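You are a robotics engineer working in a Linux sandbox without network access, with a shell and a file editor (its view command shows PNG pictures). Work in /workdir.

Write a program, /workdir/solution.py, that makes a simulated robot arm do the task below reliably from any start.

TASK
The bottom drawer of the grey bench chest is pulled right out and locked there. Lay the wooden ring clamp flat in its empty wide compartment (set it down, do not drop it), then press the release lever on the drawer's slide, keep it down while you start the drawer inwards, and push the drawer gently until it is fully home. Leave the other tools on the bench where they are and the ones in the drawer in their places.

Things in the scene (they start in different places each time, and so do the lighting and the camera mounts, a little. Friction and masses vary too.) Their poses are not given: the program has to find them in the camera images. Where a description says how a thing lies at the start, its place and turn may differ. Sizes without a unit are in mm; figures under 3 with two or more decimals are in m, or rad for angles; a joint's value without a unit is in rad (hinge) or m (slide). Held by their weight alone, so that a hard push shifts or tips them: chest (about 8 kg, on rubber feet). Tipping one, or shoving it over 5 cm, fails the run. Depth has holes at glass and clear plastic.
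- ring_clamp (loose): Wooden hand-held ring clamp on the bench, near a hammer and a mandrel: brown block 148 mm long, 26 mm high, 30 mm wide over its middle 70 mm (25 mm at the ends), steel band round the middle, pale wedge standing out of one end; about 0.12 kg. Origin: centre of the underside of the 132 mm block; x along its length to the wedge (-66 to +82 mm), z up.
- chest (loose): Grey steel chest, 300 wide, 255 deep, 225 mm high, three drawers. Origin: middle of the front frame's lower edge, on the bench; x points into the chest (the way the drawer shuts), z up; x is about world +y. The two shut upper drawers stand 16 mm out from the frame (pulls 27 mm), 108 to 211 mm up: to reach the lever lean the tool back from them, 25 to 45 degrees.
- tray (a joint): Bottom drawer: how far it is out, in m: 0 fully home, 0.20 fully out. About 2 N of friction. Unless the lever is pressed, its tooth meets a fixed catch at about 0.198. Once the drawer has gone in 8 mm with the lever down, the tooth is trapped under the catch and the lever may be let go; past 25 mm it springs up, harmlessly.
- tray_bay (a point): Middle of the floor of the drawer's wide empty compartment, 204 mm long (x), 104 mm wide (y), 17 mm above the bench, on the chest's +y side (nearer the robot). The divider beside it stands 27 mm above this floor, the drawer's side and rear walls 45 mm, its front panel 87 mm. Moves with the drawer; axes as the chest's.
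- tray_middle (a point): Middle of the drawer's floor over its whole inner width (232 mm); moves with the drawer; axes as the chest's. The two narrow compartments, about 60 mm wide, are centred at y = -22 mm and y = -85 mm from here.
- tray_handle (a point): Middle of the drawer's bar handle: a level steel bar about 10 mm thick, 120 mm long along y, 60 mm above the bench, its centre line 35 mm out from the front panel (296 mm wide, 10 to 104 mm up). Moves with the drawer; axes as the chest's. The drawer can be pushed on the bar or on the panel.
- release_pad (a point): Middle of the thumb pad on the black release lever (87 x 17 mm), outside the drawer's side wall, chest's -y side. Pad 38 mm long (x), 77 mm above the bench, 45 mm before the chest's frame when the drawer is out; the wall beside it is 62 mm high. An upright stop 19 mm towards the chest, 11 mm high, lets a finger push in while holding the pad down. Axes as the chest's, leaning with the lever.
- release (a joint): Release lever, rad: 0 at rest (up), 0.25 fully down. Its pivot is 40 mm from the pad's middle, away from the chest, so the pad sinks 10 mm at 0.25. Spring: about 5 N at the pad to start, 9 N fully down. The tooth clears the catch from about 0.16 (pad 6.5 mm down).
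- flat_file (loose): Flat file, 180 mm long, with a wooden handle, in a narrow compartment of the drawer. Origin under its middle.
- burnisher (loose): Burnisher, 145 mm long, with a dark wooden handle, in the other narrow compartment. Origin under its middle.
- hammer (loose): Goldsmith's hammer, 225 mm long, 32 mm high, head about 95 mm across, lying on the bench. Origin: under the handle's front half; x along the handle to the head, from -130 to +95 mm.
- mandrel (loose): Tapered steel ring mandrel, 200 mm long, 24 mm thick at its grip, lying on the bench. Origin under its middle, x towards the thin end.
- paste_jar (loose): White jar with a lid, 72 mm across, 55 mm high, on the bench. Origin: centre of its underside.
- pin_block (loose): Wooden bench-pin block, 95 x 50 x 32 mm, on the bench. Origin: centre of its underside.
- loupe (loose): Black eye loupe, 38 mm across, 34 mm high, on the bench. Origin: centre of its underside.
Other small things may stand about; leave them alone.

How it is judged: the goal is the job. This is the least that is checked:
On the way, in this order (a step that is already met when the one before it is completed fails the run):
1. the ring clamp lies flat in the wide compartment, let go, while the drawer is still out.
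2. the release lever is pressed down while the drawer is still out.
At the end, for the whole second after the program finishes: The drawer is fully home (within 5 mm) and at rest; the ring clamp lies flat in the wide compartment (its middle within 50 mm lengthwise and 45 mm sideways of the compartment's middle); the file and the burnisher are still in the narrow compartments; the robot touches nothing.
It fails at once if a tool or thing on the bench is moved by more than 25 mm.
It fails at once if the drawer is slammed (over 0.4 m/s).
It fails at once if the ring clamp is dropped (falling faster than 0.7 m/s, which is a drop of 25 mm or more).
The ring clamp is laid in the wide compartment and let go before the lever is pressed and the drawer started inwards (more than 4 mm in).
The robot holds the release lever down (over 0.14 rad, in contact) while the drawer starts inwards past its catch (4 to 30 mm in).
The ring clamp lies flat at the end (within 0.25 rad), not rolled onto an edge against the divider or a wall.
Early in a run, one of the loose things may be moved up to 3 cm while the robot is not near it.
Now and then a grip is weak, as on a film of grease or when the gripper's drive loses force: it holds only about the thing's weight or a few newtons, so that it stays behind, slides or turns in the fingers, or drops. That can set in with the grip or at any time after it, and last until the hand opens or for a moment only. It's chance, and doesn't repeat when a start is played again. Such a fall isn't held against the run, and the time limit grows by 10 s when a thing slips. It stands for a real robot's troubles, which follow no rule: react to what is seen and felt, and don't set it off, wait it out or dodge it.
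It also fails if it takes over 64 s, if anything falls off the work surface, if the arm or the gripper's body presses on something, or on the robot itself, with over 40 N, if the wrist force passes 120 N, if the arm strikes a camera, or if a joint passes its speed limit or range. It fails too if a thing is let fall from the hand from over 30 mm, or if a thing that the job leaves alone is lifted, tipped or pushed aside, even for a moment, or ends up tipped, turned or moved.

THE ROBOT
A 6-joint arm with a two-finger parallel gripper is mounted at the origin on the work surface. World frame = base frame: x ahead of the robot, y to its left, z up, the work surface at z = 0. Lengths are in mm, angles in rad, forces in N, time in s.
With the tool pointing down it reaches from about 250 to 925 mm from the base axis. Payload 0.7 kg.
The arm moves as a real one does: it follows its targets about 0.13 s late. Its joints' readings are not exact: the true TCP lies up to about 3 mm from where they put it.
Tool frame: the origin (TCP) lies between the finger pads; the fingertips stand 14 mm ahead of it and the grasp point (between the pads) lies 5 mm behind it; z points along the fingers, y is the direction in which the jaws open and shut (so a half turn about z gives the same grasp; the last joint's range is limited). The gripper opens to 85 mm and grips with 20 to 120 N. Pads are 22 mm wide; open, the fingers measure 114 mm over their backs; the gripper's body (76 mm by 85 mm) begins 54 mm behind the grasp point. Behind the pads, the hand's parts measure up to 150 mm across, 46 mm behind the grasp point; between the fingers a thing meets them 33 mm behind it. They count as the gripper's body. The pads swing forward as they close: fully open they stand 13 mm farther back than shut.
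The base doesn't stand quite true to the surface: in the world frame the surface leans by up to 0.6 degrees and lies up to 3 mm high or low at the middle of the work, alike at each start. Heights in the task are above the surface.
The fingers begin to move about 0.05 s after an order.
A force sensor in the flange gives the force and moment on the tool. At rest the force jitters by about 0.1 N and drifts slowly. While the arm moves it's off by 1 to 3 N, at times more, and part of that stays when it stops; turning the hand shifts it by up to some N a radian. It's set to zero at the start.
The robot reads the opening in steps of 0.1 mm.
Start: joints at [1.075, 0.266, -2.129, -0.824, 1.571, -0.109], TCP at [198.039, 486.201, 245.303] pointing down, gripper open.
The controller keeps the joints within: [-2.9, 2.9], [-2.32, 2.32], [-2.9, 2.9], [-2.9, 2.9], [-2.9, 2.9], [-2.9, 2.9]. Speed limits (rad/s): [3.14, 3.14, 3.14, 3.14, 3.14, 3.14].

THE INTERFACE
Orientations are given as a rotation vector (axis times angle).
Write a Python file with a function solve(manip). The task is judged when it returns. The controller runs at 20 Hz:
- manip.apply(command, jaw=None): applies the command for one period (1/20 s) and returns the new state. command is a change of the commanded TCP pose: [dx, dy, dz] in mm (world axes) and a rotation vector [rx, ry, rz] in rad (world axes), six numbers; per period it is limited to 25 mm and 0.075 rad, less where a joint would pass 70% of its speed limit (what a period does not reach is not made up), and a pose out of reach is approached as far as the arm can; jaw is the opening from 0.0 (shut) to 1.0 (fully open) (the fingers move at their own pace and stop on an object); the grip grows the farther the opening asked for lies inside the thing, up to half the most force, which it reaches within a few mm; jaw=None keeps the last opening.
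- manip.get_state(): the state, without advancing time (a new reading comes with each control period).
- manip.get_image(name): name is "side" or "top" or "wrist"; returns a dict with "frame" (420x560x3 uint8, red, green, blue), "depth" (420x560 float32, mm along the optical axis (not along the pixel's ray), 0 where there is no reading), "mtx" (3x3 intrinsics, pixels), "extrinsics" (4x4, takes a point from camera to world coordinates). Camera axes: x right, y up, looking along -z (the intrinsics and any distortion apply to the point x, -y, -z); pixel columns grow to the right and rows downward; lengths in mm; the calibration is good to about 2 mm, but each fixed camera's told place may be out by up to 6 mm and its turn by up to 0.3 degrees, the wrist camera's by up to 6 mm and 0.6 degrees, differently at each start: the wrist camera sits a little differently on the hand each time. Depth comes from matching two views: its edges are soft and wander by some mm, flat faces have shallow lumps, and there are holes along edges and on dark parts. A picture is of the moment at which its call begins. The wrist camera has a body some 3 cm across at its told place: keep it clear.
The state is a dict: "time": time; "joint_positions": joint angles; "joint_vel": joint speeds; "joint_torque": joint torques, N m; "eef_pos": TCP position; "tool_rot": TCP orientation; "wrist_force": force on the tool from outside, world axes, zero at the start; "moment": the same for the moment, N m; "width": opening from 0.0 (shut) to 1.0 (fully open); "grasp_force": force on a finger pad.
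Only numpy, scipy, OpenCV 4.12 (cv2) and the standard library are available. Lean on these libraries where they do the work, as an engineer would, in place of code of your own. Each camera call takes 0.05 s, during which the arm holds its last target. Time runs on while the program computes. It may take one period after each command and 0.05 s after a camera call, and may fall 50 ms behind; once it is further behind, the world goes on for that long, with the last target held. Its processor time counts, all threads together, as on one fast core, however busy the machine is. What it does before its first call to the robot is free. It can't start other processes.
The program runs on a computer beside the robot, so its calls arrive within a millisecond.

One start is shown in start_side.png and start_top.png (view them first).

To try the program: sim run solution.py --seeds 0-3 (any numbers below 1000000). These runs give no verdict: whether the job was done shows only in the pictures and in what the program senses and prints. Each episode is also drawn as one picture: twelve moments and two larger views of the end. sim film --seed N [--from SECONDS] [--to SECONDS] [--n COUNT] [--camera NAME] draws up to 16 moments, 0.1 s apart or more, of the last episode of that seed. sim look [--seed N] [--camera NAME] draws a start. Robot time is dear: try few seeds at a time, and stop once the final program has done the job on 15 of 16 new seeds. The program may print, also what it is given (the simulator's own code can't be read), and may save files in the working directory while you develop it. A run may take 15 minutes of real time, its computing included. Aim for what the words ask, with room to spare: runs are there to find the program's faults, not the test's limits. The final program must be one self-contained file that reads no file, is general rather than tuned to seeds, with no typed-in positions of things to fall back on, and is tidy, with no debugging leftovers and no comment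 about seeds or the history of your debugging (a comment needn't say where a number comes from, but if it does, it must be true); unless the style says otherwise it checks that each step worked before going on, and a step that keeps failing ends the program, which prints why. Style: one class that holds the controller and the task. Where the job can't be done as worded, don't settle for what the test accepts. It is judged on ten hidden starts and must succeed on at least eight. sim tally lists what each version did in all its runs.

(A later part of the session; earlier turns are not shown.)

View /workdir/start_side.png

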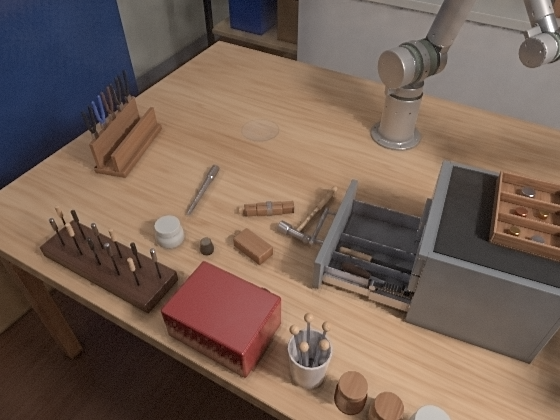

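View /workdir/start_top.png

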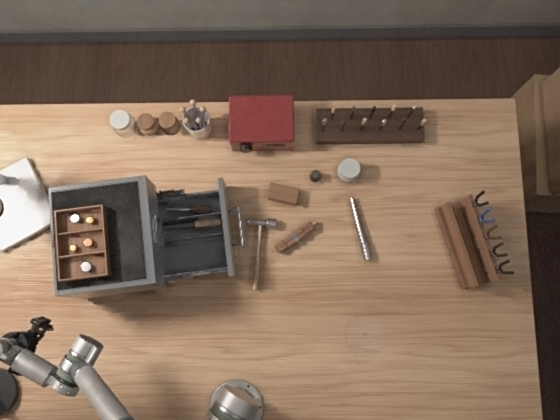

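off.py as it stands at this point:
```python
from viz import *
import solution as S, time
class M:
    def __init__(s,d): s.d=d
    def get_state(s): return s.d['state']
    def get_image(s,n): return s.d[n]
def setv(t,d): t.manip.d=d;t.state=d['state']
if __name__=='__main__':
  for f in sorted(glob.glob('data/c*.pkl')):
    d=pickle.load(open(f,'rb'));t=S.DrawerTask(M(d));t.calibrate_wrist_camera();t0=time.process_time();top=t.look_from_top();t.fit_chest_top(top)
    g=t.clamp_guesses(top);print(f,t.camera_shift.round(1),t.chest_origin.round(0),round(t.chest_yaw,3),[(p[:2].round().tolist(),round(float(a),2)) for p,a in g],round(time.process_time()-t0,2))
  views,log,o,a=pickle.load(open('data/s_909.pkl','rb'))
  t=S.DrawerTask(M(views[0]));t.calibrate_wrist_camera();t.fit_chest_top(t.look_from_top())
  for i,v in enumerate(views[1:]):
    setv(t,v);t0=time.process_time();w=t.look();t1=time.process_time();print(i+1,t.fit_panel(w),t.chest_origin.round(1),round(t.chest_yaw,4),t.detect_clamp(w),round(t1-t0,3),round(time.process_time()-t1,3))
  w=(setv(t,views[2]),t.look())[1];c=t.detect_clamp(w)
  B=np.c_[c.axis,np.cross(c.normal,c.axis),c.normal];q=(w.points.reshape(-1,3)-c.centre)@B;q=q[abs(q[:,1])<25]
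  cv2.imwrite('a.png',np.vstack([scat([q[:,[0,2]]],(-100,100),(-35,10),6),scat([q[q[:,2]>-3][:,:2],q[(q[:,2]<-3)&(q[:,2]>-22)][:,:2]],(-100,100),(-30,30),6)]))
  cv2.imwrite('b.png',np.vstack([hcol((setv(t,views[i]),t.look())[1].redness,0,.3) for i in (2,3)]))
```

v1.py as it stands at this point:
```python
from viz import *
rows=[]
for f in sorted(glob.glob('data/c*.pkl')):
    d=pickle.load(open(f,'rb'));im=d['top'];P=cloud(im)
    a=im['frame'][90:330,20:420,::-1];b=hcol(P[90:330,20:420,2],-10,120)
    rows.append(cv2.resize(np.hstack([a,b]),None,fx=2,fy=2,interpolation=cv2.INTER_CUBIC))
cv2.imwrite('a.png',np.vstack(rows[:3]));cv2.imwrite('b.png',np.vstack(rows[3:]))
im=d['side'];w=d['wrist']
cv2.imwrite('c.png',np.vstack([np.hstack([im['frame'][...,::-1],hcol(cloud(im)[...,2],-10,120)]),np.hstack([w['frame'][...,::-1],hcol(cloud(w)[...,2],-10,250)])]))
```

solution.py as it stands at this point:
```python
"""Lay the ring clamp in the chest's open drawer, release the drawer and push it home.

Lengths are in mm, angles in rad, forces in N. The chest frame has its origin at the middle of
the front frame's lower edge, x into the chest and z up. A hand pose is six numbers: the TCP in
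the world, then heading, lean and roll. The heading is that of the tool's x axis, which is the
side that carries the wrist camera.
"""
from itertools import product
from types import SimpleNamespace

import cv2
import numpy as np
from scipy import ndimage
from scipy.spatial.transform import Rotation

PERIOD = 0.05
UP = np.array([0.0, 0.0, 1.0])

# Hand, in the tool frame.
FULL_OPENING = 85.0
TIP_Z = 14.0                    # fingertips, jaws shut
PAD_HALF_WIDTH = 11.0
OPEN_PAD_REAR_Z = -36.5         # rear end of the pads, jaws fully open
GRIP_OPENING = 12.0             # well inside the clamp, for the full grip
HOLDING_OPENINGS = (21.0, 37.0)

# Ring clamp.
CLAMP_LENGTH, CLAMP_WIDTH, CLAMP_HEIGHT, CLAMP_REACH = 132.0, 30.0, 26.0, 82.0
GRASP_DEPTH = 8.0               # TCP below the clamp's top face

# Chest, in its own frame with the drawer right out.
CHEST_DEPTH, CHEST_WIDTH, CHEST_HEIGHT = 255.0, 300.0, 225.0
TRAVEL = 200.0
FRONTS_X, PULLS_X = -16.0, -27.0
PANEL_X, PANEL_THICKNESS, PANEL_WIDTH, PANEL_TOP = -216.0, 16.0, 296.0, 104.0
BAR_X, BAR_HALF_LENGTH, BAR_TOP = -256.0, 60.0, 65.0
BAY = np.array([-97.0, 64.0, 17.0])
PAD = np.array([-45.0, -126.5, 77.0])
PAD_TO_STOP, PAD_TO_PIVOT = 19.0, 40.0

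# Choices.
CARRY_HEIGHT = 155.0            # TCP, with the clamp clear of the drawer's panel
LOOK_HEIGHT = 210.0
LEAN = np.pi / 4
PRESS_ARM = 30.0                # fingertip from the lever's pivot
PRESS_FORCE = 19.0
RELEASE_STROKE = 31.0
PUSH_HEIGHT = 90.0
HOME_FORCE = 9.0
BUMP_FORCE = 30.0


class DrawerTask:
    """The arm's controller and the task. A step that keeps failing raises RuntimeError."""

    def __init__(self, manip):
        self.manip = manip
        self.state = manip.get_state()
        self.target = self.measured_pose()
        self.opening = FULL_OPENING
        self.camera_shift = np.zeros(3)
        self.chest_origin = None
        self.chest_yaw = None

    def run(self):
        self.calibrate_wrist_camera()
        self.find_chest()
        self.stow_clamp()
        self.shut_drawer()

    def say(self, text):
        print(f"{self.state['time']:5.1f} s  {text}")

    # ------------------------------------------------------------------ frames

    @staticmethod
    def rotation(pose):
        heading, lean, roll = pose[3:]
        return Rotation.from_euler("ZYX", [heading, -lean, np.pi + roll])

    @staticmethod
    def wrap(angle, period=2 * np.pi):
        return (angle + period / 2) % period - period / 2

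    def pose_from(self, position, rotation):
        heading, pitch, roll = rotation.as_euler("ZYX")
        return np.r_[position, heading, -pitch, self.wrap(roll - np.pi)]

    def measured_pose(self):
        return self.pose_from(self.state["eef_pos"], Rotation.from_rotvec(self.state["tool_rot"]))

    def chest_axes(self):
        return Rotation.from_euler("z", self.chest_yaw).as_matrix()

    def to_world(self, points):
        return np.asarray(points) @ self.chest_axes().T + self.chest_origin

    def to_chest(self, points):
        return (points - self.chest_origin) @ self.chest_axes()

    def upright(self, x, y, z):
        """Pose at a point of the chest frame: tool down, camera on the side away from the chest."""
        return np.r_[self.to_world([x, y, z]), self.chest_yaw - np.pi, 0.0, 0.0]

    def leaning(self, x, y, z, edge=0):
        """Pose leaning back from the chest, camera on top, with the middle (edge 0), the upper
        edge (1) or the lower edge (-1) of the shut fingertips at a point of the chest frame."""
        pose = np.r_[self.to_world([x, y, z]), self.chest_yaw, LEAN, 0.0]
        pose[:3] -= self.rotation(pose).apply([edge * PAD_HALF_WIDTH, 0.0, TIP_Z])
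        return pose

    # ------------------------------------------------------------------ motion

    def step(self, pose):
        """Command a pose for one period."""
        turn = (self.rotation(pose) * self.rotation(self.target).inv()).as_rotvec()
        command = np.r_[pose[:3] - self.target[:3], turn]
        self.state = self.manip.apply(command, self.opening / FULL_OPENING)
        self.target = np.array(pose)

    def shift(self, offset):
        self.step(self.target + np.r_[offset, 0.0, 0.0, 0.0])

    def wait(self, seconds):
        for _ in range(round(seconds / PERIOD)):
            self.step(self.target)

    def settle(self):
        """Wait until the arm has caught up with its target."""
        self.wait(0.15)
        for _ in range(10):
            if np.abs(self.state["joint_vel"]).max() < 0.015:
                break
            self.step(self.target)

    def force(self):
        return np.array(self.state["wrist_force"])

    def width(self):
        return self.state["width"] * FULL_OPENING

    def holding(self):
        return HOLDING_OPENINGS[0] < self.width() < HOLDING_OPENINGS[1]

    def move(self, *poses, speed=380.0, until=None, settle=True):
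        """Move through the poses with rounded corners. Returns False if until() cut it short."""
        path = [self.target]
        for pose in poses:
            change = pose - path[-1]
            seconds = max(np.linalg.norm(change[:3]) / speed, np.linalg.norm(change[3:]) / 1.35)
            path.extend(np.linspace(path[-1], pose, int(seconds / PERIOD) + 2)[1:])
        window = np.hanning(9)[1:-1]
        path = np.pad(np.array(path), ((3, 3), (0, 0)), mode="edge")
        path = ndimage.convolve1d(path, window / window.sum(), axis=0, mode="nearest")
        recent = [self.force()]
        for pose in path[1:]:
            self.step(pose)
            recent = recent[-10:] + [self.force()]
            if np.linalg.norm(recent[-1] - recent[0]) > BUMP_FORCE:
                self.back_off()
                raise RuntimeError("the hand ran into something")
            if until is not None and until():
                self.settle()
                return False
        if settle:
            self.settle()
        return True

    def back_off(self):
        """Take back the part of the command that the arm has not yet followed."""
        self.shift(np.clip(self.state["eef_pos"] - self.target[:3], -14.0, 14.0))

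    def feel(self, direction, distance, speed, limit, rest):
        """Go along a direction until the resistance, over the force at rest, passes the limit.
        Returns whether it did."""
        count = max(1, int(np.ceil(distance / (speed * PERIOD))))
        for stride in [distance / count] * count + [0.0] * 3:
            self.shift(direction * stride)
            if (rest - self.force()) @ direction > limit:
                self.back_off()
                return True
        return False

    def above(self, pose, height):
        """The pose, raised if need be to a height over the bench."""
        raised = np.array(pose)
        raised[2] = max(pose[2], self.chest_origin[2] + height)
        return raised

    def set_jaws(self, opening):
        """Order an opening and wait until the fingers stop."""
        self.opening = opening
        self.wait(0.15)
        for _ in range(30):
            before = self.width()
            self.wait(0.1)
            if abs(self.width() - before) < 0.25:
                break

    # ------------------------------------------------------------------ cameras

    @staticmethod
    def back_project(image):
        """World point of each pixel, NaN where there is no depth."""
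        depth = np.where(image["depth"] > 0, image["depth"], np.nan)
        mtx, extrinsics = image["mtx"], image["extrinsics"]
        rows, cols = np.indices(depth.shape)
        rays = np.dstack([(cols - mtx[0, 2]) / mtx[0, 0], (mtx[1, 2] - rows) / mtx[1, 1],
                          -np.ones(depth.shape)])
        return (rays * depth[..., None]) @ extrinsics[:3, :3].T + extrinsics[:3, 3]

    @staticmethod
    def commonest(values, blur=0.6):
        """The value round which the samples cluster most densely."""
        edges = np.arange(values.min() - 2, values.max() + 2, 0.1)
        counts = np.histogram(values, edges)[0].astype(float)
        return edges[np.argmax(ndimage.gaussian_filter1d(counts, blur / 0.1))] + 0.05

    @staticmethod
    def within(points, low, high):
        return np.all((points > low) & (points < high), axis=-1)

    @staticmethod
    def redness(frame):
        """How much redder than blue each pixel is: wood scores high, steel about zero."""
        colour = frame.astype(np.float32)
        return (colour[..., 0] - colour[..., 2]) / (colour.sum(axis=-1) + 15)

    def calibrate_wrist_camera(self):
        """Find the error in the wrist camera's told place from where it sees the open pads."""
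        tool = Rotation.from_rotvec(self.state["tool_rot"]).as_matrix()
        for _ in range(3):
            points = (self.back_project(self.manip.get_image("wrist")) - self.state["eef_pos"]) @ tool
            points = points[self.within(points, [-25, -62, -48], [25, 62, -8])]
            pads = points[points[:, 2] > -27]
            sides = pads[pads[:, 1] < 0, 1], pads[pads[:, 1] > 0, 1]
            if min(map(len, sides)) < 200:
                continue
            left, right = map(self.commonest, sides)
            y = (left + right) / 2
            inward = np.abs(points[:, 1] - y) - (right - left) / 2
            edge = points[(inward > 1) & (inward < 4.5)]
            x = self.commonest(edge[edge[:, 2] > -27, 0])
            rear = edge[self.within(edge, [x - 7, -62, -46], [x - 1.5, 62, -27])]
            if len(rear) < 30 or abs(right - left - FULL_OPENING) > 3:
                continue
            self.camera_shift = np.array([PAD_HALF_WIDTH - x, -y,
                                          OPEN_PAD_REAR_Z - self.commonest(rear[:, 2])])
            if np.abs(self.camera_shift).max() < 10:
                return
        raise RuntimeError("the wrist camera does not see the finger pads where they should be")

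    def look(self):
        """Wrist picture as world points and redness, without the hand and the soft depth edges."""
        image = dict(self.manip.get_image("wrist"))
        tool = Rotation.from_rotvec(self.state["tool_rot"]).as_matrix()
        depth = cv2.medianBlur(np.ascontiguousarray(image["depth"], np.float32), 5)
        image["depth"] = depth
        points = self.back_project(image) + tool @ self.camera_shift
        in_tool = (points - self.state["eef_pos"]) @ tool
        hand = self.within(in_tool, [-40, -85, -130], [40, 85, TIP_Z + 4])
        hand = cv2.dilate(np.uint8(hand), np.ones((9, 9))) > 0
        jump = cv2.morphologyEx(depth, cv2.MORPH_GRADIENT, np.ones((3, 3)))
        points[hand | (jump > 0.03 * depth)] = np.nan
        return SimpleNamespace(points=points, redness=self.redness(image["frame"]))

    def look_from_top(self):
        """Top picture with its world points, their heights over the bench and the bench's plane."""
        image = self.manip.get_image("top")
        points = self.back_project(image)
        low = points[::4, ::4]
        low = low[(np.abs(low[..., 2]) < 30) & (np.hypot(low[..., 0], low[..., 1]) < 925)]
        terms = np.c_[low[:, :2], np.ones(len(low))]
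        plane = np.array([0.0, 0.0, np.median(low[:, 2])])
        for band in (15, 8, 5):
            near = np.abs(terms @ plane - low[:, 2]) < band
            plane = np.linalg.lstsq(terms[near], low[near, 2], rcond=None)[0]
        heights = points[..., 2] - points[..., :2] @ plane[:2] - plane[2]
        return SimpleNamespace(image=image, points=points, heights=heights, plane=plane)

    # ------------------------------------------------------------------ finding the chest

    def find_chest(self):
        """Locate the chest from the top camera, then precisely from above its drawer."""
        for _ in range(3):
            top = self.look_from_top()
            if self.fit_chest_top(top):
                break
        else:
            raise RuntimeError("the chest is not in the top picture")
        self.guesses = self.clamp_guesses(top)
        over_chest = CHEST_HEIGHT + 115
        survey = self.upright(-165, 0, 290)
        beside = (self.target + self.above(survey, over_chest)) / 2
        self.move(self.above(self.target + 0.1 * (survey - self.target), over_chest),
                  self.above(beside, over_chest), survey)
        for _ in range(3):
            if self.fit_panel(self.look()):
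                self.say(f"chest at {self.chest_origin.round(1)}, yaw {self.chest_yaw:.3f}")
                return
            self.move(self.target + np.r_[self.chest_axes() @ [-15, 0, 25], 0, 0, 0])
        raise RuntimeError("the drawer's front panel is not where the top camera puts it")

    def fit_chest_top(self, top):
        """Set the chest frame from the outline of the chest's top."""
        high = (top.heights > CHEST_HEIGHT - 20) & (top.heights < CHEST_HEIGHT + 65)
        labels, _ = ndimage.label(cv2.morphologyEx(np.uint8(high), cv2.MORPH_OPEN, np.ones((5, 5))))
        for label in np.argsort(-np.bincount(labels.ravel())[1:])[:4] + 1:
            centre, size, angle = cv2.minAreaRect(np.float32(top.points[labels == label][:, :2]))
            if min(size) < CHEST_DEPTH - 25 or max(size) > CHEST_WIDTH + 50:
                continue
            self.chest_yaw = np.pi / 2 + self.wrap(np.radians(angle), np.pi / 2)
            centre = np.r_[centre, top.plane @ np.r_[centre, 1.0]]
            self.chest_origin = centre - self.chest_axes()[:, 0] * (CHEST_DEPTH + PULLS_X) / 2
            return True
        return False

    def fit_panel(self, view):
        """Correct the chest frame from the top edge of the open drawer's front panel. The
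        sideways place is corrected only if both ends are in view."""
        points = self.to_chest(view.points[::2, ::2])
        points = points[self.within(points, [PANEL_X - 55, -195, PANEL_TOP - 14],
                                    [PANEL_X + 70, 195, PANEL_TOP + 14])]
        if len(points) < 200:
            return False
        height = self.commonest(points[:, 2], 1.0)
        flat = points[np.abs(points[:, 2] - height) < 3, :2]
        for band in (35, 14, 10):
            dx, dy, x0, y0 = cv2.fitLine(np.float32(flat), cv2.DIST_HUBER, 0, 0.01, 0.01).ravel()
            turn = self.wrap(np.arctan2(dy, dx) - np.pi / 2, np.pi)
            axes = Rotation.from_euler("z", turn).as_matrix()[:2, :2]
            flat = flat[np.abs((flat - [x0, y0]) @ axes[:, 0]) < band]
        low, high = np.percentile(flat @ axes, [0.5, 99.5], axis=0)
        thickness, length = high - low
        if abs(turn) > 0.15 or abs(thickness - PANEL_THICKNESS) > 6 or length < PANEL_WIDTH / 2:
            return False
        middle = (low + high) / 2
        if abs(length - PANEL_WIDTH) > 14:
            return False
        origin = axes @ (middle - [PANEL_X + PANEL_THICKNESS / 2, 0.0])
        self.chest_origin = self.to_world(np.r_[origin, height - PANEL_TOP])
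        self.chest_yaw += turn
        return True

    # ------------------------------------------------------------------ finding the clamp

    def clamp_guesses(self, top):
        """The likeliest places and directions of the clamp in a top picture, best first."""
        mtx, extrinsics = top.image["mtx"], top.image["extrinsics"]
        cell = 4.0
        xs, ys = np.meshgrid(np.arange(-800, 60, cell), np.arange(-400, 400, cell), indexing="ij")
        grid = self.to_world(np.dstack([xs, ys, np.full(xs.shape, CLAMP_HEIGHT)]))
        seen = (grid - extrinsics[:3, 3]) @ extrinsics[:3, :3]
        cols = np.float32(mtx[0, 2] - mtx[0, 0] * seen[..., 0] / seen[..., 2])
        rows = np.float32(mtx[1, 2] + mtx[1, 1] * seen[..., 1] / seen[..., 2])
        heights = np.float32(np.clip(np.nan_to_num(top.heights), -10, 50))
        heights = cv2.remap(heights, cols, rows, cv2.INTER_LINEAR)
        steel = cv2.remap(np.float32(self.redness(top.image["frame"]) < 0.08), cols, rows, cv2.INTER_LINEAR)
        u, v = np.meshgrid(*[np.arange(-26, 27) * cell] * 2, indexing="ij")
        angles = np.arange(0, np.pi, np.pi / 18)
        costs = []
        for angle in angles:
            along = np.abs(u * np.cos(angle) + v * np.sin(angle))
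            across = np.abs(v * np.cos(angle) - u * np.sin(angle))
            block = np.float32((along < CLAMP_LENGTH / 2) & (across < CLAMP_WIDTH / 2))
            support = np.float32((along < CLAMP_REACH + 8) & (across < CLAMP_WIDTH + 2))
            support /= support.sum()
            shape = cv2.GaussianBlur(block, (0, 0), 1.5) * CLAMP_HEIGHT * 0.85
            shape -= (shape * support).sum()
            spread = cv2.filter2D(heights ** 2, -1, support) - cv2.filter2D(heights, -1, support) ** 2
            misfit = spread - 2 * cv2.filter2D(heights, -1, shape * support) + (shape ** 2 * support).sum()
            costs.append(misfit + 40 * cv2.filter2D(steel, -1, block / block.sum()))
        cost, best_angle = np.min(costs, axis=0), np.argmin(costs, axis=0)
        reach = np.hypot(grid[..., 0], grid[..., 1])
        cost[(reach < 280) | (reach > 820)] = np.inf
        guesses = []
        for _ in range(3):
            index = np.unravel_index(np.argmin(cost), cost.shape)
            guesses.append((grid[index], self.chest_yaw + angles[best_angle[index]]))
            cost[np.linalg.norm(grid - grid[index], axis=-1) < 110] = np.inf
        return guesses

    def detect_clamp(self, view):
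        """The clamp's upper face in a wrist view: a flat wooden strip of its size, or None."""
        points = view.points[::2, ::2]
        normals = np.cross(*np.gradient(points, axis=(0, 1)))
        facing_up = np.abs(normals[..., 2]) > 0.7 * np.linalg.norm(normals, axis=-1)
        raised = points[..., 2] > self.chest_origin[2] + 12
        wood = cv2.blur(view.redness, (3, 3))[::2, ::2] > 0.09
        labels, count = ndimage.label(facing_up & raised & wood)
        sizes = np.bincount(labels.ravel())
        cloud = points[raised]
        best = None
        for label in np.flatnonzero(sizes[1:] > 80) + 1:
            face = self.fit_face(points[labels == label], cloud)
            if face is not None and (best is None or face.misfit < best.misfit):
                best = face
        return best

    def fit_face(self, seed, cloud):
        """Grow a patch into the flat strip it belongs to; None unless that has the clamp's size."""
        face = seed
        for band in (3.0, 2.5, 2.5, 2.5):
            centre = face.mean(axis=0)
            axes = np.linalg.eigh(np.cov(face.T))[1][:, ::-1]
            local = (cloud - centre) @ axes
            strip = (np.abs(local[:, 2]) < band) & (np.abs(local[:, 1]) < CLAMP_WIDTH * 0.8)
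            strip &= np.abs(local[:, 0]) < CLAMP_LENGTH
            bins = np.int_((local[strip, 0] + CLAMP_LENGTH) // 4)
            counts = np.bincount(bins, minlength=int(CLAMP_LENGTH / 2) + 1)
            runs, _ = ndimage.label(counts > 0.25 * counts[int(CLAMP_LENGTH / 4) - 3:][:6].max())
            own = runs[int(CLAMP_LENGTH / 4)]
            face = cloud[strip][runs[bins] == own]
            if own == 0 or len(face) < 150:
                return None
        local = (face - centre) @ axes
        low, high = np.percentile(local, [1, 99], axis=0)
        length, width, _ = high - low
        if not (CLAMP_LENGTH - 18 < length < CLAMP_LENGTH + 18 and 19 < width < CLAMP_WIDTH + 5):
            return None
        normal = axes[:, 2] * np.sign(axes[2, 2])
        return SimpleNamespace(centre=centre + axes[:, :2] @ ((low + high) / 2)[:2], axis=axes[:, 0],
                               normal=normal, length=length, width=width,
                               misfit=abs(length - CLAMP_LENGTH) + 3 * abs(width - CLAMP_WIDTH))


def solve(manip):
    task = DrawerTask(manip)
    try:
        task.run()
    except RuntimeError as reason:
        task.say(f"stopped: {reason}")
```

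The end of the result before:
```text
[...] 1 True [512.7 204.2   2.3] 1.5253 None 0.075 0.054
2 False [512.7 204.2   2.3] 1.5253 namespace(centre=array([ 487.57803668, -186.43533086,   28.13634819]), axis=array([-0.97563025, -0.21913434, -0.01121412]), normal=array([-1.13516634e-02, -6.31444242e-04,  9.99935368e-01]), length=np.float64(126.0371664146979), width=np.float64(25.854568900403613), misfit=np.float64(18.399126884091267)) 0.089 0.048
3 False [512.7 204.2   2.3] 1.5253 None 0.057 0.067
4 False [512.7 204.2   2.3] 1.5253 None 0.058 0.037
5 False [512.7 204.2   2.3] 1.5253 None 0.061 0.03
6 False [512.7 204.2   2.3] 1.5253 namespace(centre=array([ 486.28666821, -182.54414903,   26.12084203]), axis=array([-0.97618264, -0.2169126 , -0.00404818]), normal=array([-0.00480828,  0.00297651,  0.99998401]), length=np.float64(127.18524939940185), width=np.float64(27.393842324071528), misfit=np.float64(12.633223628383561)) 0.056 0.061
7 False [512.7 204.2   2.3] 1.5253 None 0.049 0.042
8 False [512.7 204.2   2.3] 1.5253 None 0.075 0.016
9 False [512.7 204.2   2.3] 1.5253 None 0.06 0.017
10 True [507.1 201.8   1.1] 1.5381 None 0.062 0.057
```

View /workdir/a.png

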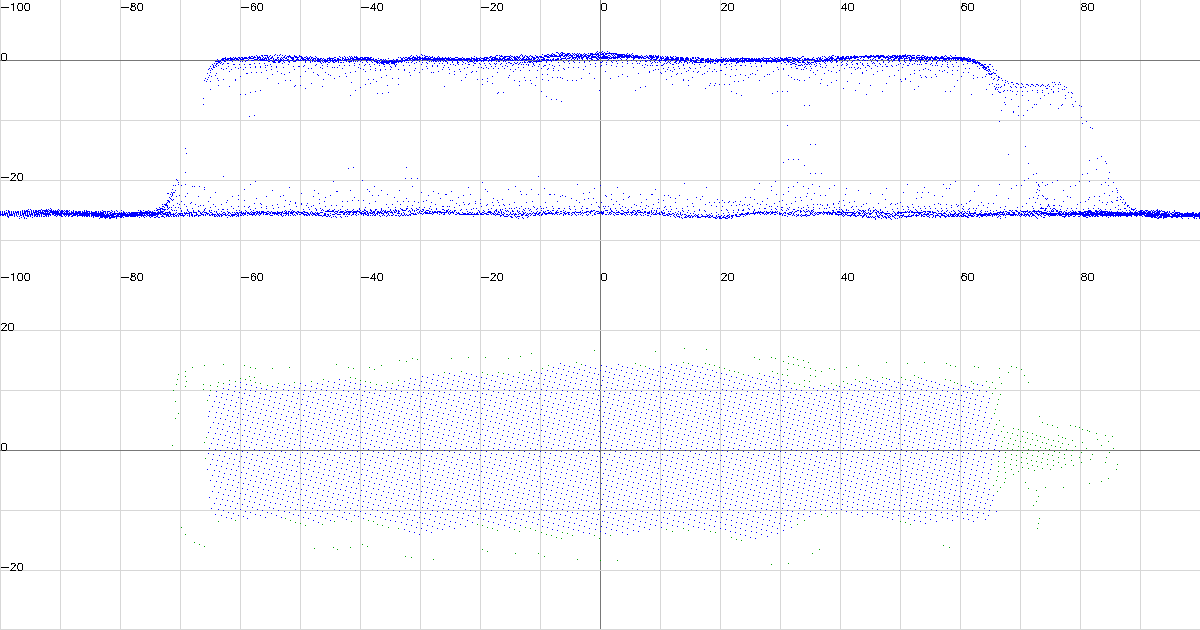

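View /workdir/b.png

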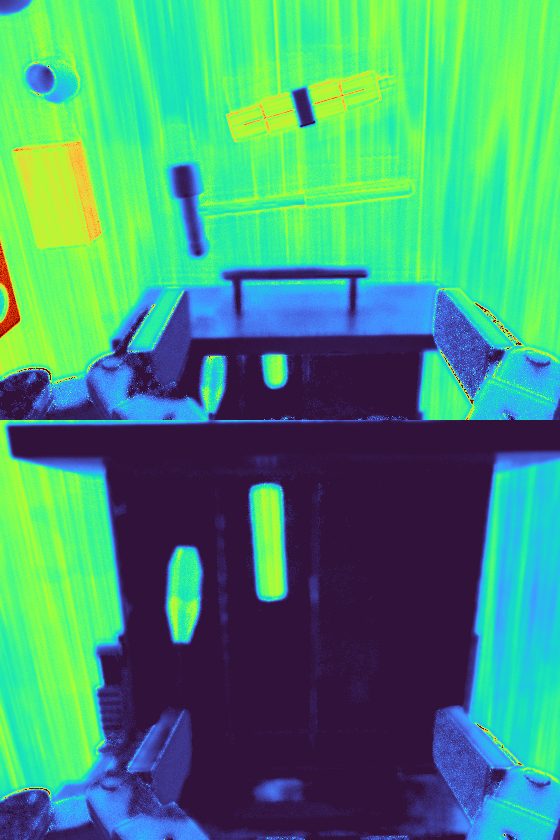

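```bash
cd /workdir; cat > v5.py <<'E'
from off import *
out=[]
for f in sorted(glob.glob('data/c*.pkl')):
    d=pickle.load(open(f,'rb'));t=S.DrawerTask(M(d));top=t.look_from_top();t.fit_chest_top(top)
    im=top.image['frame'].copy();E=top.image['extrinsics'];K=top.image['mtx']
    for k,(p,a) in enumerate(t.clamp_guesses(top)):
        s=(p-E[:3,3])@E[:3,:3];cv2.putText(im,str(k),(int(K[0,2]-K[0,0]*s[0]/s[2])+6,int(K[1,2]+K[1,1]*s[1]/s[2])),0,.35,(0,0,255))
    sl=np.s_[150:330,220:400];fr=top.image['frame'].astype(float)
    out.append(cv2.resize(np.vstack([im[sl][...,::-1],hcol(top.heights,-5,35)[sl],hcol(t.redness(fr),0,.3)[sl],hcol((fr[...,0]-fr[...,1])/fr.sum(-1),0,.2)[sl]]),None,fx=1.6,fy=1.6))
cv2.imwrite('a.png',np.hstack(out))
E
python3 v5.py
```

View /workdir/a.png

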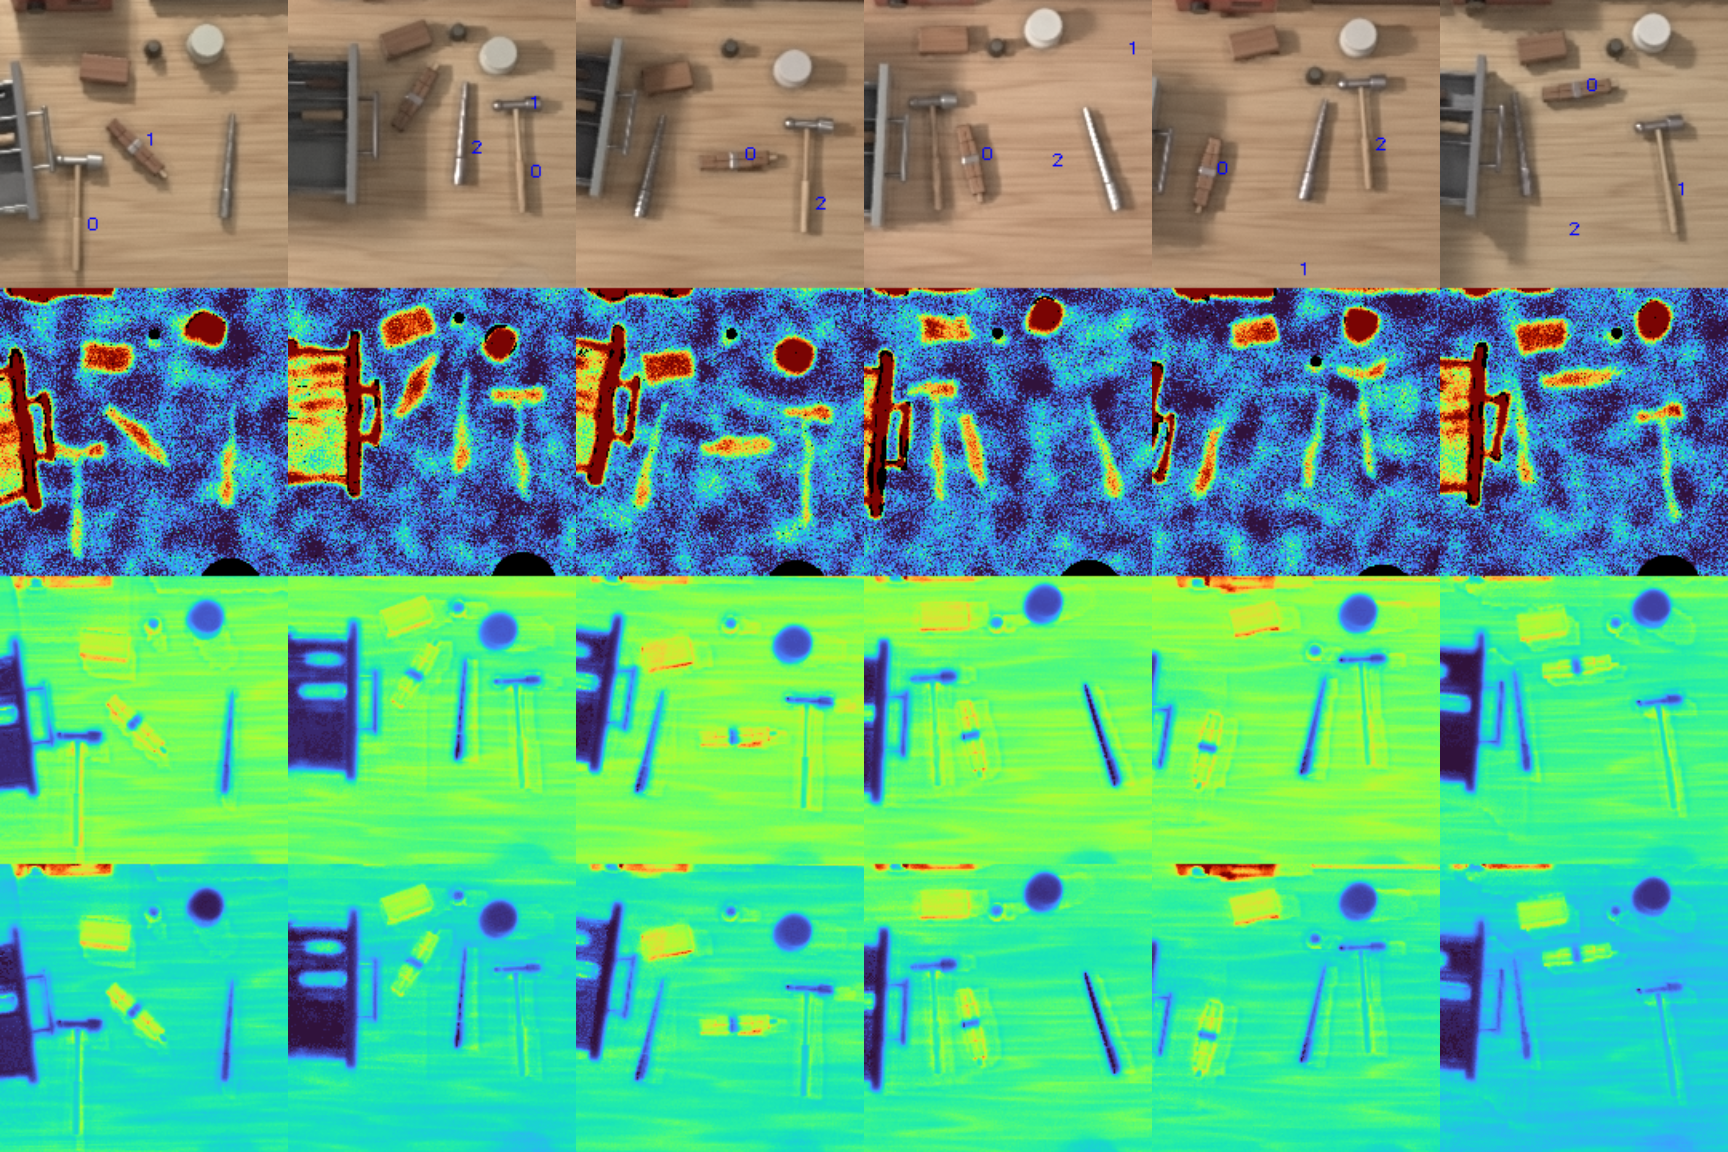

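```bash
cd /workdir; cat > ed.py <<'E'
import re
s=open('solution.py').read()
def rep(a,b):
    global s
    assert s.count(a)==1,(s.count(a),a); s=s.replace(a,b)
def between(a,b,new):
    global s
    i=s.index(a);j=s.index(b,i);s=s[:i]+new+s[j:]
rep('''        """How much redder than blue each pixel is: wood scores high, steel about zero."""''','''        """How much redder than green each pixel is: brown wood scores high, steel about zero."""''')
rep("colour[..., 0] - colour[..., 2]","colour[..., 0] - colour[..., 1]")
rep("[::2, ::2] > 0.09","[::2, ::2] > 0.035")
between("        heights = np.float32(np.clip(np.nan_to_num","    def detect_clamp",'''        heights = cv2.remap(np.float32(np.nan_to_num(top.heights)), cols, rows, cv2.INTER_LINEAR)
        redness = cv2.remap(self.redness(top.image["frame"]), cols, rows, cv2.INTER_LINEAR)
        u, v = np.meshgrid(*[np.arange(-17, 18) * cell] * 2, indexing="ij")

        def mean(picture, patch):
            return cv2.filter2D(picture, -1, np.float32(patch / patch.sum()))

        angles = np.arange(0, np.pi, np.pi / 18)
        scores = []
        for angle in angles:
            along = u * np.cos(angle) + v * np.sin(angle)
            across = v * np.cos(angle) - u * np.sin(angle)
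            spine = (np.abs(along) < 60) & (np.abs(across) < 10)
            halves = [mean(redness, spine & (sign * along > 14)) for sign in (1, -1)]
            around = [mean(redness, (np.abs(along) < 60) & (np.abs(sign * across - 28) < 6))
                      for sign in (1, -1)]
            band = mean(redness, spine & (np.abs(along) < 5))
            contrast = np.min(halves, axis=0) - np.max(around + [band], axis=0)
            scores.append(contrast - 0.001 * np.abs(mean(heights, spine) - CLAMP_HEIGHT))
        score, best_angle = np.max(scores, axis=0), np.argmax(scores, axis=0)
        reach = np.hypot(grid[..., 0], grid[..., 1])
        score[(reach < 270) | (reach > 820)] = -np.inf
        guesses = []
        for _ in range(3):
            index = np.unravel_index(np.argmax(score), score.shape)
            guesses.append((grid[index], self.chest_yaw + angles[best_angle[index]]))
            score[np.linalg.norm(grid - grid[index], axis=-1) < 90] = -np.inf
        return guesses

''')
rep('''        """The likeliest places and directions of the clamp in a top picture, best first."""''','''        """The likeliest places and directions of the clamp in a top picture, best first: a strip
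        of its height whose two halves are browner than the band between and the bench beside."""''')
rep('''        self.find_chest()
        self.stow_clamp()
        self.shut_drawer()
''','''        top = self.find_chest()
        guesses = self.clamp_guesses(top)
        self.survey_drawer()
        self.stow_clamp(guesses)
        self.push_home(self.unlock_drawer())
        self.say("done")
''')
between("    def find_chest","    def fit_chest_top",'''    def find_chest(self):
        """Locate the chest roughly. Returns the top picture it was found in."""
        for _ in range(3):
            top = self.look_from_top()
            if self.fit_chest_top(top):
                return top
        raise RuntimeError("the chest is not in the top picture")

    def survey_drawer(self):
        """Go over the chest to its drawer and locate that precisely."""
        survey = self.upright(-165, 0, 290)
        self.move(*[self.above(self.target + share * (survey - self.target), CHEST_HEIGHT + 115)
                    for share in (0.1, 0.8)], survey)
        for _ in range(3):
            if self.fit_panel(self.look()):
                self.say(f"chest at {self.chest_origin.round(1)}, yaw {self.chest_yaw:.3f}")
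                return
            self.move(self.target + np.r_[self.chest_axes() @ [-15, 0, 25], 0, 0, 0])
        raise RuntimeError("the drawer's front panel is not where the top camera puts it")

''')
rep('''        """Correct the chest frame from the top edge of the open drawer's front panel. The
        sideways place is corrected only if both ends are in view."""''','''        """Correct the chest frame from the top edge of the open drawer's front panel. At least
        the end on the wide compartment's side must be in view."""''')
rep('''        middle = (low + high) / 2
        if abs(length - PANEL_WIDTH) > 14:
            return False
''','''        middle = (low + high) / 2
        if length < PANEL_WIDTH - 14:
            middle[1] = high[1] + 2.5 - PANEL_WIDTH / 2     # depth edges fall a little short
        if length > PANEL_WIDTH + 14 or abs(middle[1]) > 45:
            return False
''')
rep('''

def solve(manip):''','''
    def headings(self, place, direction):
        """The headings along a line that the last joint can reach, nearest the drawer's first."""
        nearest = self.chest_yaw - np.pi + self.wrap(direction - self.chest_yaw, np.pi)
        bearing = np.arctan2(place[1], place[0]) - 0.11     # about the first joint's angle
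        return [heading for heading in (nearest, nearest + np.pi) if abs(heading - bearing) < 2.65]

    def search_clamp(self, guesses):
        """Look at the guessed places, then at fresh guesses. Returns the clamp and the view."""
        for _ in range(2):
            for place, direction in guesses:
                x, y, _ = self.to_chest(place)
                at_drawer = x > PANEL_X
                if at_drawer:
                    pose = self.upright(-150, y - np.clip(y, -45, 45), 250)
                else:
                    heading = self.headings(place, direction)[0]
                    pose = np.r_[place[:2] - 20 * np.array([np.cos(heading), np.sin(heading)]),
                                 self.chest_origin[2] + LOOK_HEIGHT, heading, 0.0, 0.0]
                self.opening = FULL_OPENING
                self.move(self.above(self.target, CARRY_HEIGHT), pose)
                view = self.look()
                if at_drawer and abs(y) < 80:
                    self.fit_panel(view)
                clamp = self.detect_clamp(view)
                if clamp is not None:
                    return clamp, view
            guesses = [(self.to_world(BAY), self.chest_yaw)] + self.clamp_guesses(self.look_from_top())
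        raise RuntimeError("the ring clamp cannot be found")

    # ------------------------------------------------------------------ stowing the clamp

    def stow_clamp(self, guesses):
        """Pick and place until the clamp is seen lying flat in the wide compartment."""
        clamp, view = self.search_clamp(guesses)
        for _ in range(4):
            place = self.to_chest(clamp.centre)
            self.say(f"clamp at {place.round(1)} in the chest frame")
            offset = self.pick(clamp, view)
            if offset is not None and self.carry(clamp) and self.set_down(offset):
                self.say("clamp set down")
            else:
                self.say("the clamp is not in the hand")
                self.set_jaws(max(self.width(), 42.0))
            guess = self.target[:3].copy(), self.target[3]
            self.move(self.above(self.target, CARRY_HEIGHT - 30), speed=250, settle=False)
            clamp, view = self.search_clamp([guess])
            if self.lies_in_bay(clamp):
                return
        raise RuntimeError("the ring clamp could not be laid in the compartment")

    def lies_in_bay(self, clamp):
        x, y, z = self.to_chest(clamp.centre) - BAY
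        return abs(x) < 40 and abs(y) < 40 and abs(z - CLAMP_HEIGHT) < 6 and clamp.normal[2] > np.cos(0.1)

    def obstacles(self, clamp, view):
        """What the hand must miss near the clamp: all that is seen there, and the chest."""
        points = view.points[::3, ::3].reshape(-1, 3)
        local = (points - clamp.centre) @ np.c_[clamp.axis, np.cross(clamp.normal, clamp.axis), clamp.normal]
        reach = np.array([CLAMP_REACH + 10, CLAMP_WIDTH / 2 + 6, CLAMP_HEIGHT])
        own = self.within(local, -reach, reach * [1, 1, 0.2])
        points = points[~own & (local[:, 2] > 7 - CLAMP_HEIGHT)]
        ys = np.arange(-PANEL_WIDTH / 2, PANEL_WIDTH / 2 + 1, 8)
        edges = [product([PANEL_X, PANEL_X + PANEL_THICKNESS], ys, [PANEL_TOP]),
                 product([BAR_X], ys[np.abs(ys) < BAR_HALF_LENGTH + 4], [BAR_TOP]),
                 product([PULLS_X], ys, [PANEL_TOP + 20, CHEST_HEIGHT])]
        points = np.vstack([points] + [self.to_world(list(edge)) for edge in edges])
        points = points[np.linalg.norm(points[:, :2] - clamp.centre[:2], axis=1) < 150]
        return points[np.unique(np.int_(points // 3) @ [1, 1000, 1000000], return_index=True)[1]]

    def clearance(self, pose, opening, obstacles):
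        """Least distance from the obstacles to the space the hand sweeps on its way to a pose."""
        x, y, z = ((obstacles - pose[:3]) @ self.rotation(pose).as_matrix()).T
        parts = [(0, PAD_HALF_WIDTH, opening / 2 + 14, TIP_Z),      # middle x, half x, half y, front z
                 (0, 18, opening / 2 + 24, -28), (0, 18, opening / 2 + 37, -38),
                 (0, 20, 72, -48), (0, 38, 43, -59), (70, 20, 25, -106)]
        gaps = [np.maximum.reduce([np.abs(x - middle) - half_x, np.abs(y) - half_y, z - front])
                for middle, half_x, half_y, front in parts]
        return np.min(gaps, initial=np.inf)

    def plan_grasp(self, clamp, obstacles):
        """The grasp nearest the plain one across the clamp's middle that leaves the hand room."""
        best = None
        headings = self.headings(clamp.centre, np.arctan2(clamp.axis[1], clamp.axis[0]))
        normal = UP if clamp.normal[2] > np.cos(0.06) else clamp.normal
        options = product(enumerate(headings), (0, 0.2, -0.2), (0, 14, -14), (52, 42), (0, 7))
        for (flip, heading), roll, offset, opening, rise in options:
            cost = 2 * flip + 20 * abs(roll) + 0.15 * abs(offset) + 0.2 * (52 - opening) + 0.4 * rise
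            if best is not None and cost >= best.cost:
                continue
            along = np.cross(np.cross(normal, clamp.axis), normal)
            along *= np.sign(along[:2] @ [np.cos(heading), np.sin(heading)]) / np.linalg.norm(along)
            position = clamp.centre + offset * along + (rise + 25 * abs(roll) - GRASP_DEPTH) * normal
            pose = self.pose_from(position, Rotation.from_matrix(np.c_[along, np.cross(along, normal), -normal]))
            pose[3] = heading + self.wrap(pose[3] - heading)
            pose[5] += roll
            room = self.clearance(pose, opening, obstacles)
            cost += 2 * max(0.0, 7 - room)
            if best is None or cost < best.cost:
                best = SimpleNamespace(pose=pose, opening=opening, offset=offset, room=room, cost=cost)
        if best.room < -1:
            raise RuntimeError("there is no room for the hand round the ring clamp")
        return best

    def pick(self, clamp, view):
        """Grip the clamp. Returns how far along the tool's x the TCP is from its middle, or None."""
        obstacles = self.obstacles(clamp, view)
        for _ in range(3):
            grasp = self.plan_grasp(clamp, obstacles)
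            approach = self.rotation(grasp.pose).apply([0.0, 0.0, 1.0])
            hover = grasp.pose - np.r_[95 * approach, 0, 0, 0]
            self.opening = grasp.opening
            self.move(self.above(hover, min(self.target[2], LOOK_HEIGHT - 30)), hover)
            view = self.look()
            closer = self.detect_clamp(view)
            if closer is None:
                break
            moved = np.linalg.norm(closer.centre - clamp.centre)
            vars(clamp).update(vars(closer))
            obstacles = np.vstack([obstacles, self.obstacles(clamp, view)])
            closer_grasp = self.plan_grasp(clamp, obstacles)
            if moved < 8 and np.abs(closer_grasp.pose - grasp.pose)[3:].max() < 0.15:
                grasp = closer_grasp
                break
        self.opening = grasp.opening
        rest = self.force()
        self.move(grasp.pose - np.r_[70 * approach, 0, 0, 0], grasp.pose - np.r_[30 * approach, 0, 0, 0],
                  speed=200, settle=False)
        if not self.move(grasp.pose, speed=80, until=lambda: (rest - self.force()) @ approach > 8):
            return None
        self.set_jaws(GRIP_OPENING)
        return grasp.offset if self.holding() else None

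    def carry(self, clamp):
        """Lift the clamp, out from under the handle or the upper drawers, and bring it over the
        compartment. Returns False as soon as it is lost."""
        centre, axis = self.to_chest(clamp.centre), clamp.axis @ self.chest_axes()
        spine = centre + np.linspace(-CLAMP_REACH, CLAMP_REACH, 21)[:, None] * axis
        margin = 6 + CLAMP_WIDTH / 2 * abs(axis[1])
        if centre[0] > PANEL_X:
            rise, overlap = 55, spine[:, 0].max() + margin - PULLS_X
            route = []
        else:
            by_bar = spine[np.abs(spine[:, 1]) < BAR_HALF_LENGTH + CLAMP_WIDTH, 0]
            rise, overlap = 16, np.max(by_bar, initial=-np.inf) + margin - BAR_X
            route = [self.upright(BAR_X, BAY[1], CARRY_HEIGHT)]
        lifted = self.target + np.r_[rise * UP, 0, 0, 0]
        clear = lifted - np.r_[np.clip(overlap, 0, 45) * self.chest_axes()[:, 0], 0, 0, 0]

        def lost():
            return not self.holding()

        return (self.move(lifted, clear, speed=90, until=lost, settle=False)
                and self.move(self.above(clear, CARRY_HEIGHT), *route,
                              self.upright(-128, BAY[1], CARRY_HEIGHT), speed=280, until=lost))

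    def set_down(self, offset):
        """Lower the clamp until it is felt to rest on the floor, and let go."""
        self.fit_panel(self.look())
        x, y, z = BAY + [-offset, 0, CLAMP_HEIGHT - GRASP_DEPTH]
        floor = self.to_world([x, y, z])[2]
        rest = self.force()
        self.move(self.upright(x, y, CARRY_HEIGHT - 15), self.upright(x, y, z + 24), speed=150,
                  until=lambda: not self.holding() or (self.force() - rest)[2] > 7)
        if not self.holding():
            return False
        if (self.force() - rest)[2] < 4:
            rest = self.force()
            self.feel(-UP, self.target[2] - floor + 4, 22, 4, rest)
        if self.target[2] > floor + 4 and self.holding():
            self.say("the clamp touches early: easing the grip so that it settles flat")
            self.set_jaws(self.width() - 0.5)
            self.feel(-UP, self.target[2] - floor, 22, 14, rest)
        self.set_jaws(48.0)
        return True

    # ------------------------------------------------------------------ shutting the drawer

    def unlock_drawer(self):
        """Start the drawer inwards with its lever held down. Returns how far in it is."""
        self.opening = 0.0
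        over_drawer = self.leaning(-170, PAD[1], 200)
        for _ in range(3):
            self.move(self.above(self.target, 180), over_drawer, self.leaning(-98, PAD[1], 120))
            pad = self.find_pad()
            self.press_and_start(pad)
            x = PANEL_X + RELEASE_STROKE - 55
            self.move(self.leaning(-90, pad[1], 140), self.leaning(-160, -60, 145), self.leaning(x, 0, 135),
                      speed=300)
            gone_in = self.panel_face(self.look()) - PANEL_X
            self.say(f"drawer {gone_in:.1f} mm in")
            if gone_in > 10:
                return gone_in
        raise RuntimeError("the drawer does not get past its catch")

    def find_pad(self):
        """Middle of the lever's pad in the chest frame, from the pad's top and its stop."""
        for _ in range(3):
            points = self.to_chest(self.look().points)
            top = points[self.within(points, PAD - [14, 20, 9], PAD + [12, 20, 8])]
            if len(top) < 100:
                continue
            z = self.commonest(top[:, 2])
            left, right = np.percentile(top[np.abs(top[:, 2] - z) < 2, 1], [2, 98])
            stop = points[self.within(points, [PAD[0] + 8, left, z + 3], [PAD[0] + 32, right, z + 8])]
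            if len(stop) > 10 and 10 < right - left < 22:
                return np.array([np.median(stop[:, 0]) - PAD_TO_STOP, (left + right) / 2, z])
        raise RuntimeError("the release lever is not where it should be")

    def press_and_start(self, pad):
        """Press the lever to its end, then draw the drawer inwards by it under a steady force.

        The fingertip presses on the rear of the pad, so that it stays short of the fixed catch.
        """
        x = pad[0] - PAD_TO_PIVOT + PRESS_ARM
        self.move(self.leaning(x, pad[1], pad[2] + 18, -1), self.leaning(x, pad[1], pad[2] + 4, -1), speed=150)
        rest, start = self.force(), self.state["eef_pos"].copy()
        lowest = self.target[2] - 4 - 13
        inwards = self.chest_axes()[:, 0]

        def press(advance):
            short = PRESS_FORCE - (self.force() - rest)[2]
            sink = min(np.clip(0.045 * short, -0.6, 0.7), self.target[2] - lowest)
            self.shift(advance * inwards - sink * UP)
            return short

        if any(press(0.0) < 1.5 for _ in range(60)):
            self.say(f"lever pressed {start[2] - 4 - self.state['eef_pos'][2]:.1f} mm down")
            for _ in range(round(RELEASE_STROKE)):
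                press(1.0)
                if (rest - self.force()) @ inwards > 20:
                    self.back_off()
                    break
            for _ in range(4):
                press(0.0)
        self.move(self.target + np.r_[22 * UP - 4 * inwards, 0, 0, 0], speed=70, settle=False)

    def panel_face(self, view):
        """Chest-frame x of the outer face of the drawer's front panel."""
        points = self.to_chest(view.points[::2, ::2])
        face = points[self.within(points, [PANEL_X - 10, -130, BAR_TOP + 8], [FRONTS_X + 15, 130, PANEL_TOP - 5])]
        if len(face) < 60:
            raise RuntimeError("the drawer's front panel is out of sight")
        return self.commonest(face[:, 0], 1.0)

    def push_home(self, gone_in):
        """Push on the panel, above the handle, until the drawer stops flush with the upper ones."""
        inwards = self.chest_axes()[:, 0]
        for _ in range(3):
            face = PANEL_X + gone_in
            self.move(self.leaning(face - 14, 0, PUSH_HEIGHT + 25, 1), self.leaning(face - 8, 0, PUSH_HEIGHT, 1),
                      speed=150)
            rest = self.force()

            def blocked():
                return (rest - self.force()) @ inwards > 15

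            if self.move(self.leaning(min(face + 4, FRONTS_X - 10), 0, PUSH_HEIGHT, 1), speed=30,
                         until=blocked, settle=False):
                self.move(self.leaning(FRONTS_X - 10, 0, PUSH_HEIGHT, 1), speed=75, until=blocked)
            if not blocked():
                self.feel(inwards, 20, 10, HOME_FORCE, rest)
            self.move(self.target + np.r_[self.chest_axes() @ [-65, 0, 45], 0, 0, 0], speed=200)
            view = self.look()
            points = self.to_chest(view.points[::2, ::2])
            fronts = points[self.within(points, [FRONTS_X - 8, -140, PANEL_TOP + 8], [FRONTS_X + 15, 140, 200])]
            face = self.panel_face(view)
            gap = (self.commonest(fronts[:, 0], 1.0) if len(fronts) > 60 else FRONTS_X) - face
            self.say(f"drawer {gap:.1f} mm out")
            if gap < 2.5:
                return
            gone_in = face - PANEL_X
        raise RuntimeError("the drawer does not go fully home")


def solve(manip):''')
open('solution.py','w').write(s)
E
python3 ed.py; python3 off.py | cut -c1-200
cat > mk.py <<'E'
import sys
s=open('solution.py').read()
s+='''

import pickle
_solve=solve
class Rec:
    def __init__(s,m): s.m=m;s.log=[];s.views=[];s.st=m.get_state()
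    def get_state(s): return s.m.get_state()
    def apply(s,c,jaw=None):
        HOOK
        s.st=s.m.apply(c,jaw);s.log.append((s.st,np.array(c),jaw));return s.st
    def get_image(s,n):
        im=s.m.get_image(n);s.views.append({n:im,'state':s.st});return im
def solve(manip):
    r=Rec(manip)
    try: _solve(r)
    finally:
        k=int(abs([v for v in r.views if 'top' in v][0]['top']['extrinsics'][0,3])*1000)%100000
        print('log',k)
        pickle.dump((r.views,r.log),open('data/r_%d.pkl'%k,'wb'))
'''.replace('HOOK',sys.argv[1] if len(sys.argv)>1 else 'pass')
open('dev.py','w').write(s)
E
python3 mk.py
```

```text
data/c0_445.pkl [ 2.6  3.9 -0.8] [487. 215.   1.] 1.686 [([503.0, -202.0], 3.96), ([530.0, 14.0], 1.69), ([550.0, 121.0], 4.13)] 0.46
data/c1_916.pkl [-0.2 -0.4  0.8] [521. 147.   2.] 1.58 [([615.0, -56.0], 1.75), ([584.0, -184.0], 2.63), ([523.0, -57.0], 4.2)] 0.44
data/c2_885.pkl [ 4.7 -0.7 -2.3] [582. 186.  12.] 1.437 [([485.0, -265.0], 1.61), ([587.0, -20.0], 1.44), ([683.0, 64.0], 3.71)] 0.37
data/c3_909.pkl [ 3.4 -2.2  0.3] [514. 209.   6.] 1.509 [([558.0, 70.0], 3.78), ([501.0, -3.0], 4.13), ([483.0, -170.0], 3.43)] 0.34
data/c4_508.pkl [-0.7 -0.4 -6.6] [509. 274.   1.] 1.439 [([563.0, 77.0], 1.61), ([457.0, -54.0], 3.01), ([435.0, 58.0], 3.01)] 0.37
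data/c5_380.pkl [-3.8 -1.5 -4.4] [530. 178.  -2.] 1.499 [([602.0, -220.0], 1.67), ([568.0, 39.0], 3.77), ([731.0, -149.0], 2.9)] 0.34
1 True [512.7 204.2   2.3] 1.5253 None 0.063 0.047
2 True [555.7 200.3   2.1] 1.5276 namespace(centre=array([ 487.57803668, -186.43533086,   28.13634819]), axis=array([-0.97563025, -0.21913434, -0.01121412]), normal=array([-1.13516634e-02, -6.31444242
3 True [529.8 204.2   1.9] 1.5309 None 0.049 0.057
4 False [529.8 204.2   1.9] 1.5309 None 0.05 0.03
5 False [529.8 204.2   1.9] 1.5309 None 0.053 0.026
6 True [570.6 202.3   2. ] 1.5413 namespace(centre=array([ 486.36850073, -182.51567038,   26.13677448]), axis=array([-0.97585437, -0.21837982, -0.00430044]), normal=array([-0.00509833,  0.00309031,  0
7 False [570.6 202.3   2. ] 1.5413 None 0.043 0.036
8 False [570.6 202.3   2. ] 1.5413 None 0.045 0.014
9 False [570.6 202.3   2. ] 1.5413 None 0.043 0.014
10 False [570.6 202.3   2. ] 1.5413 None 0.049 0.045
```

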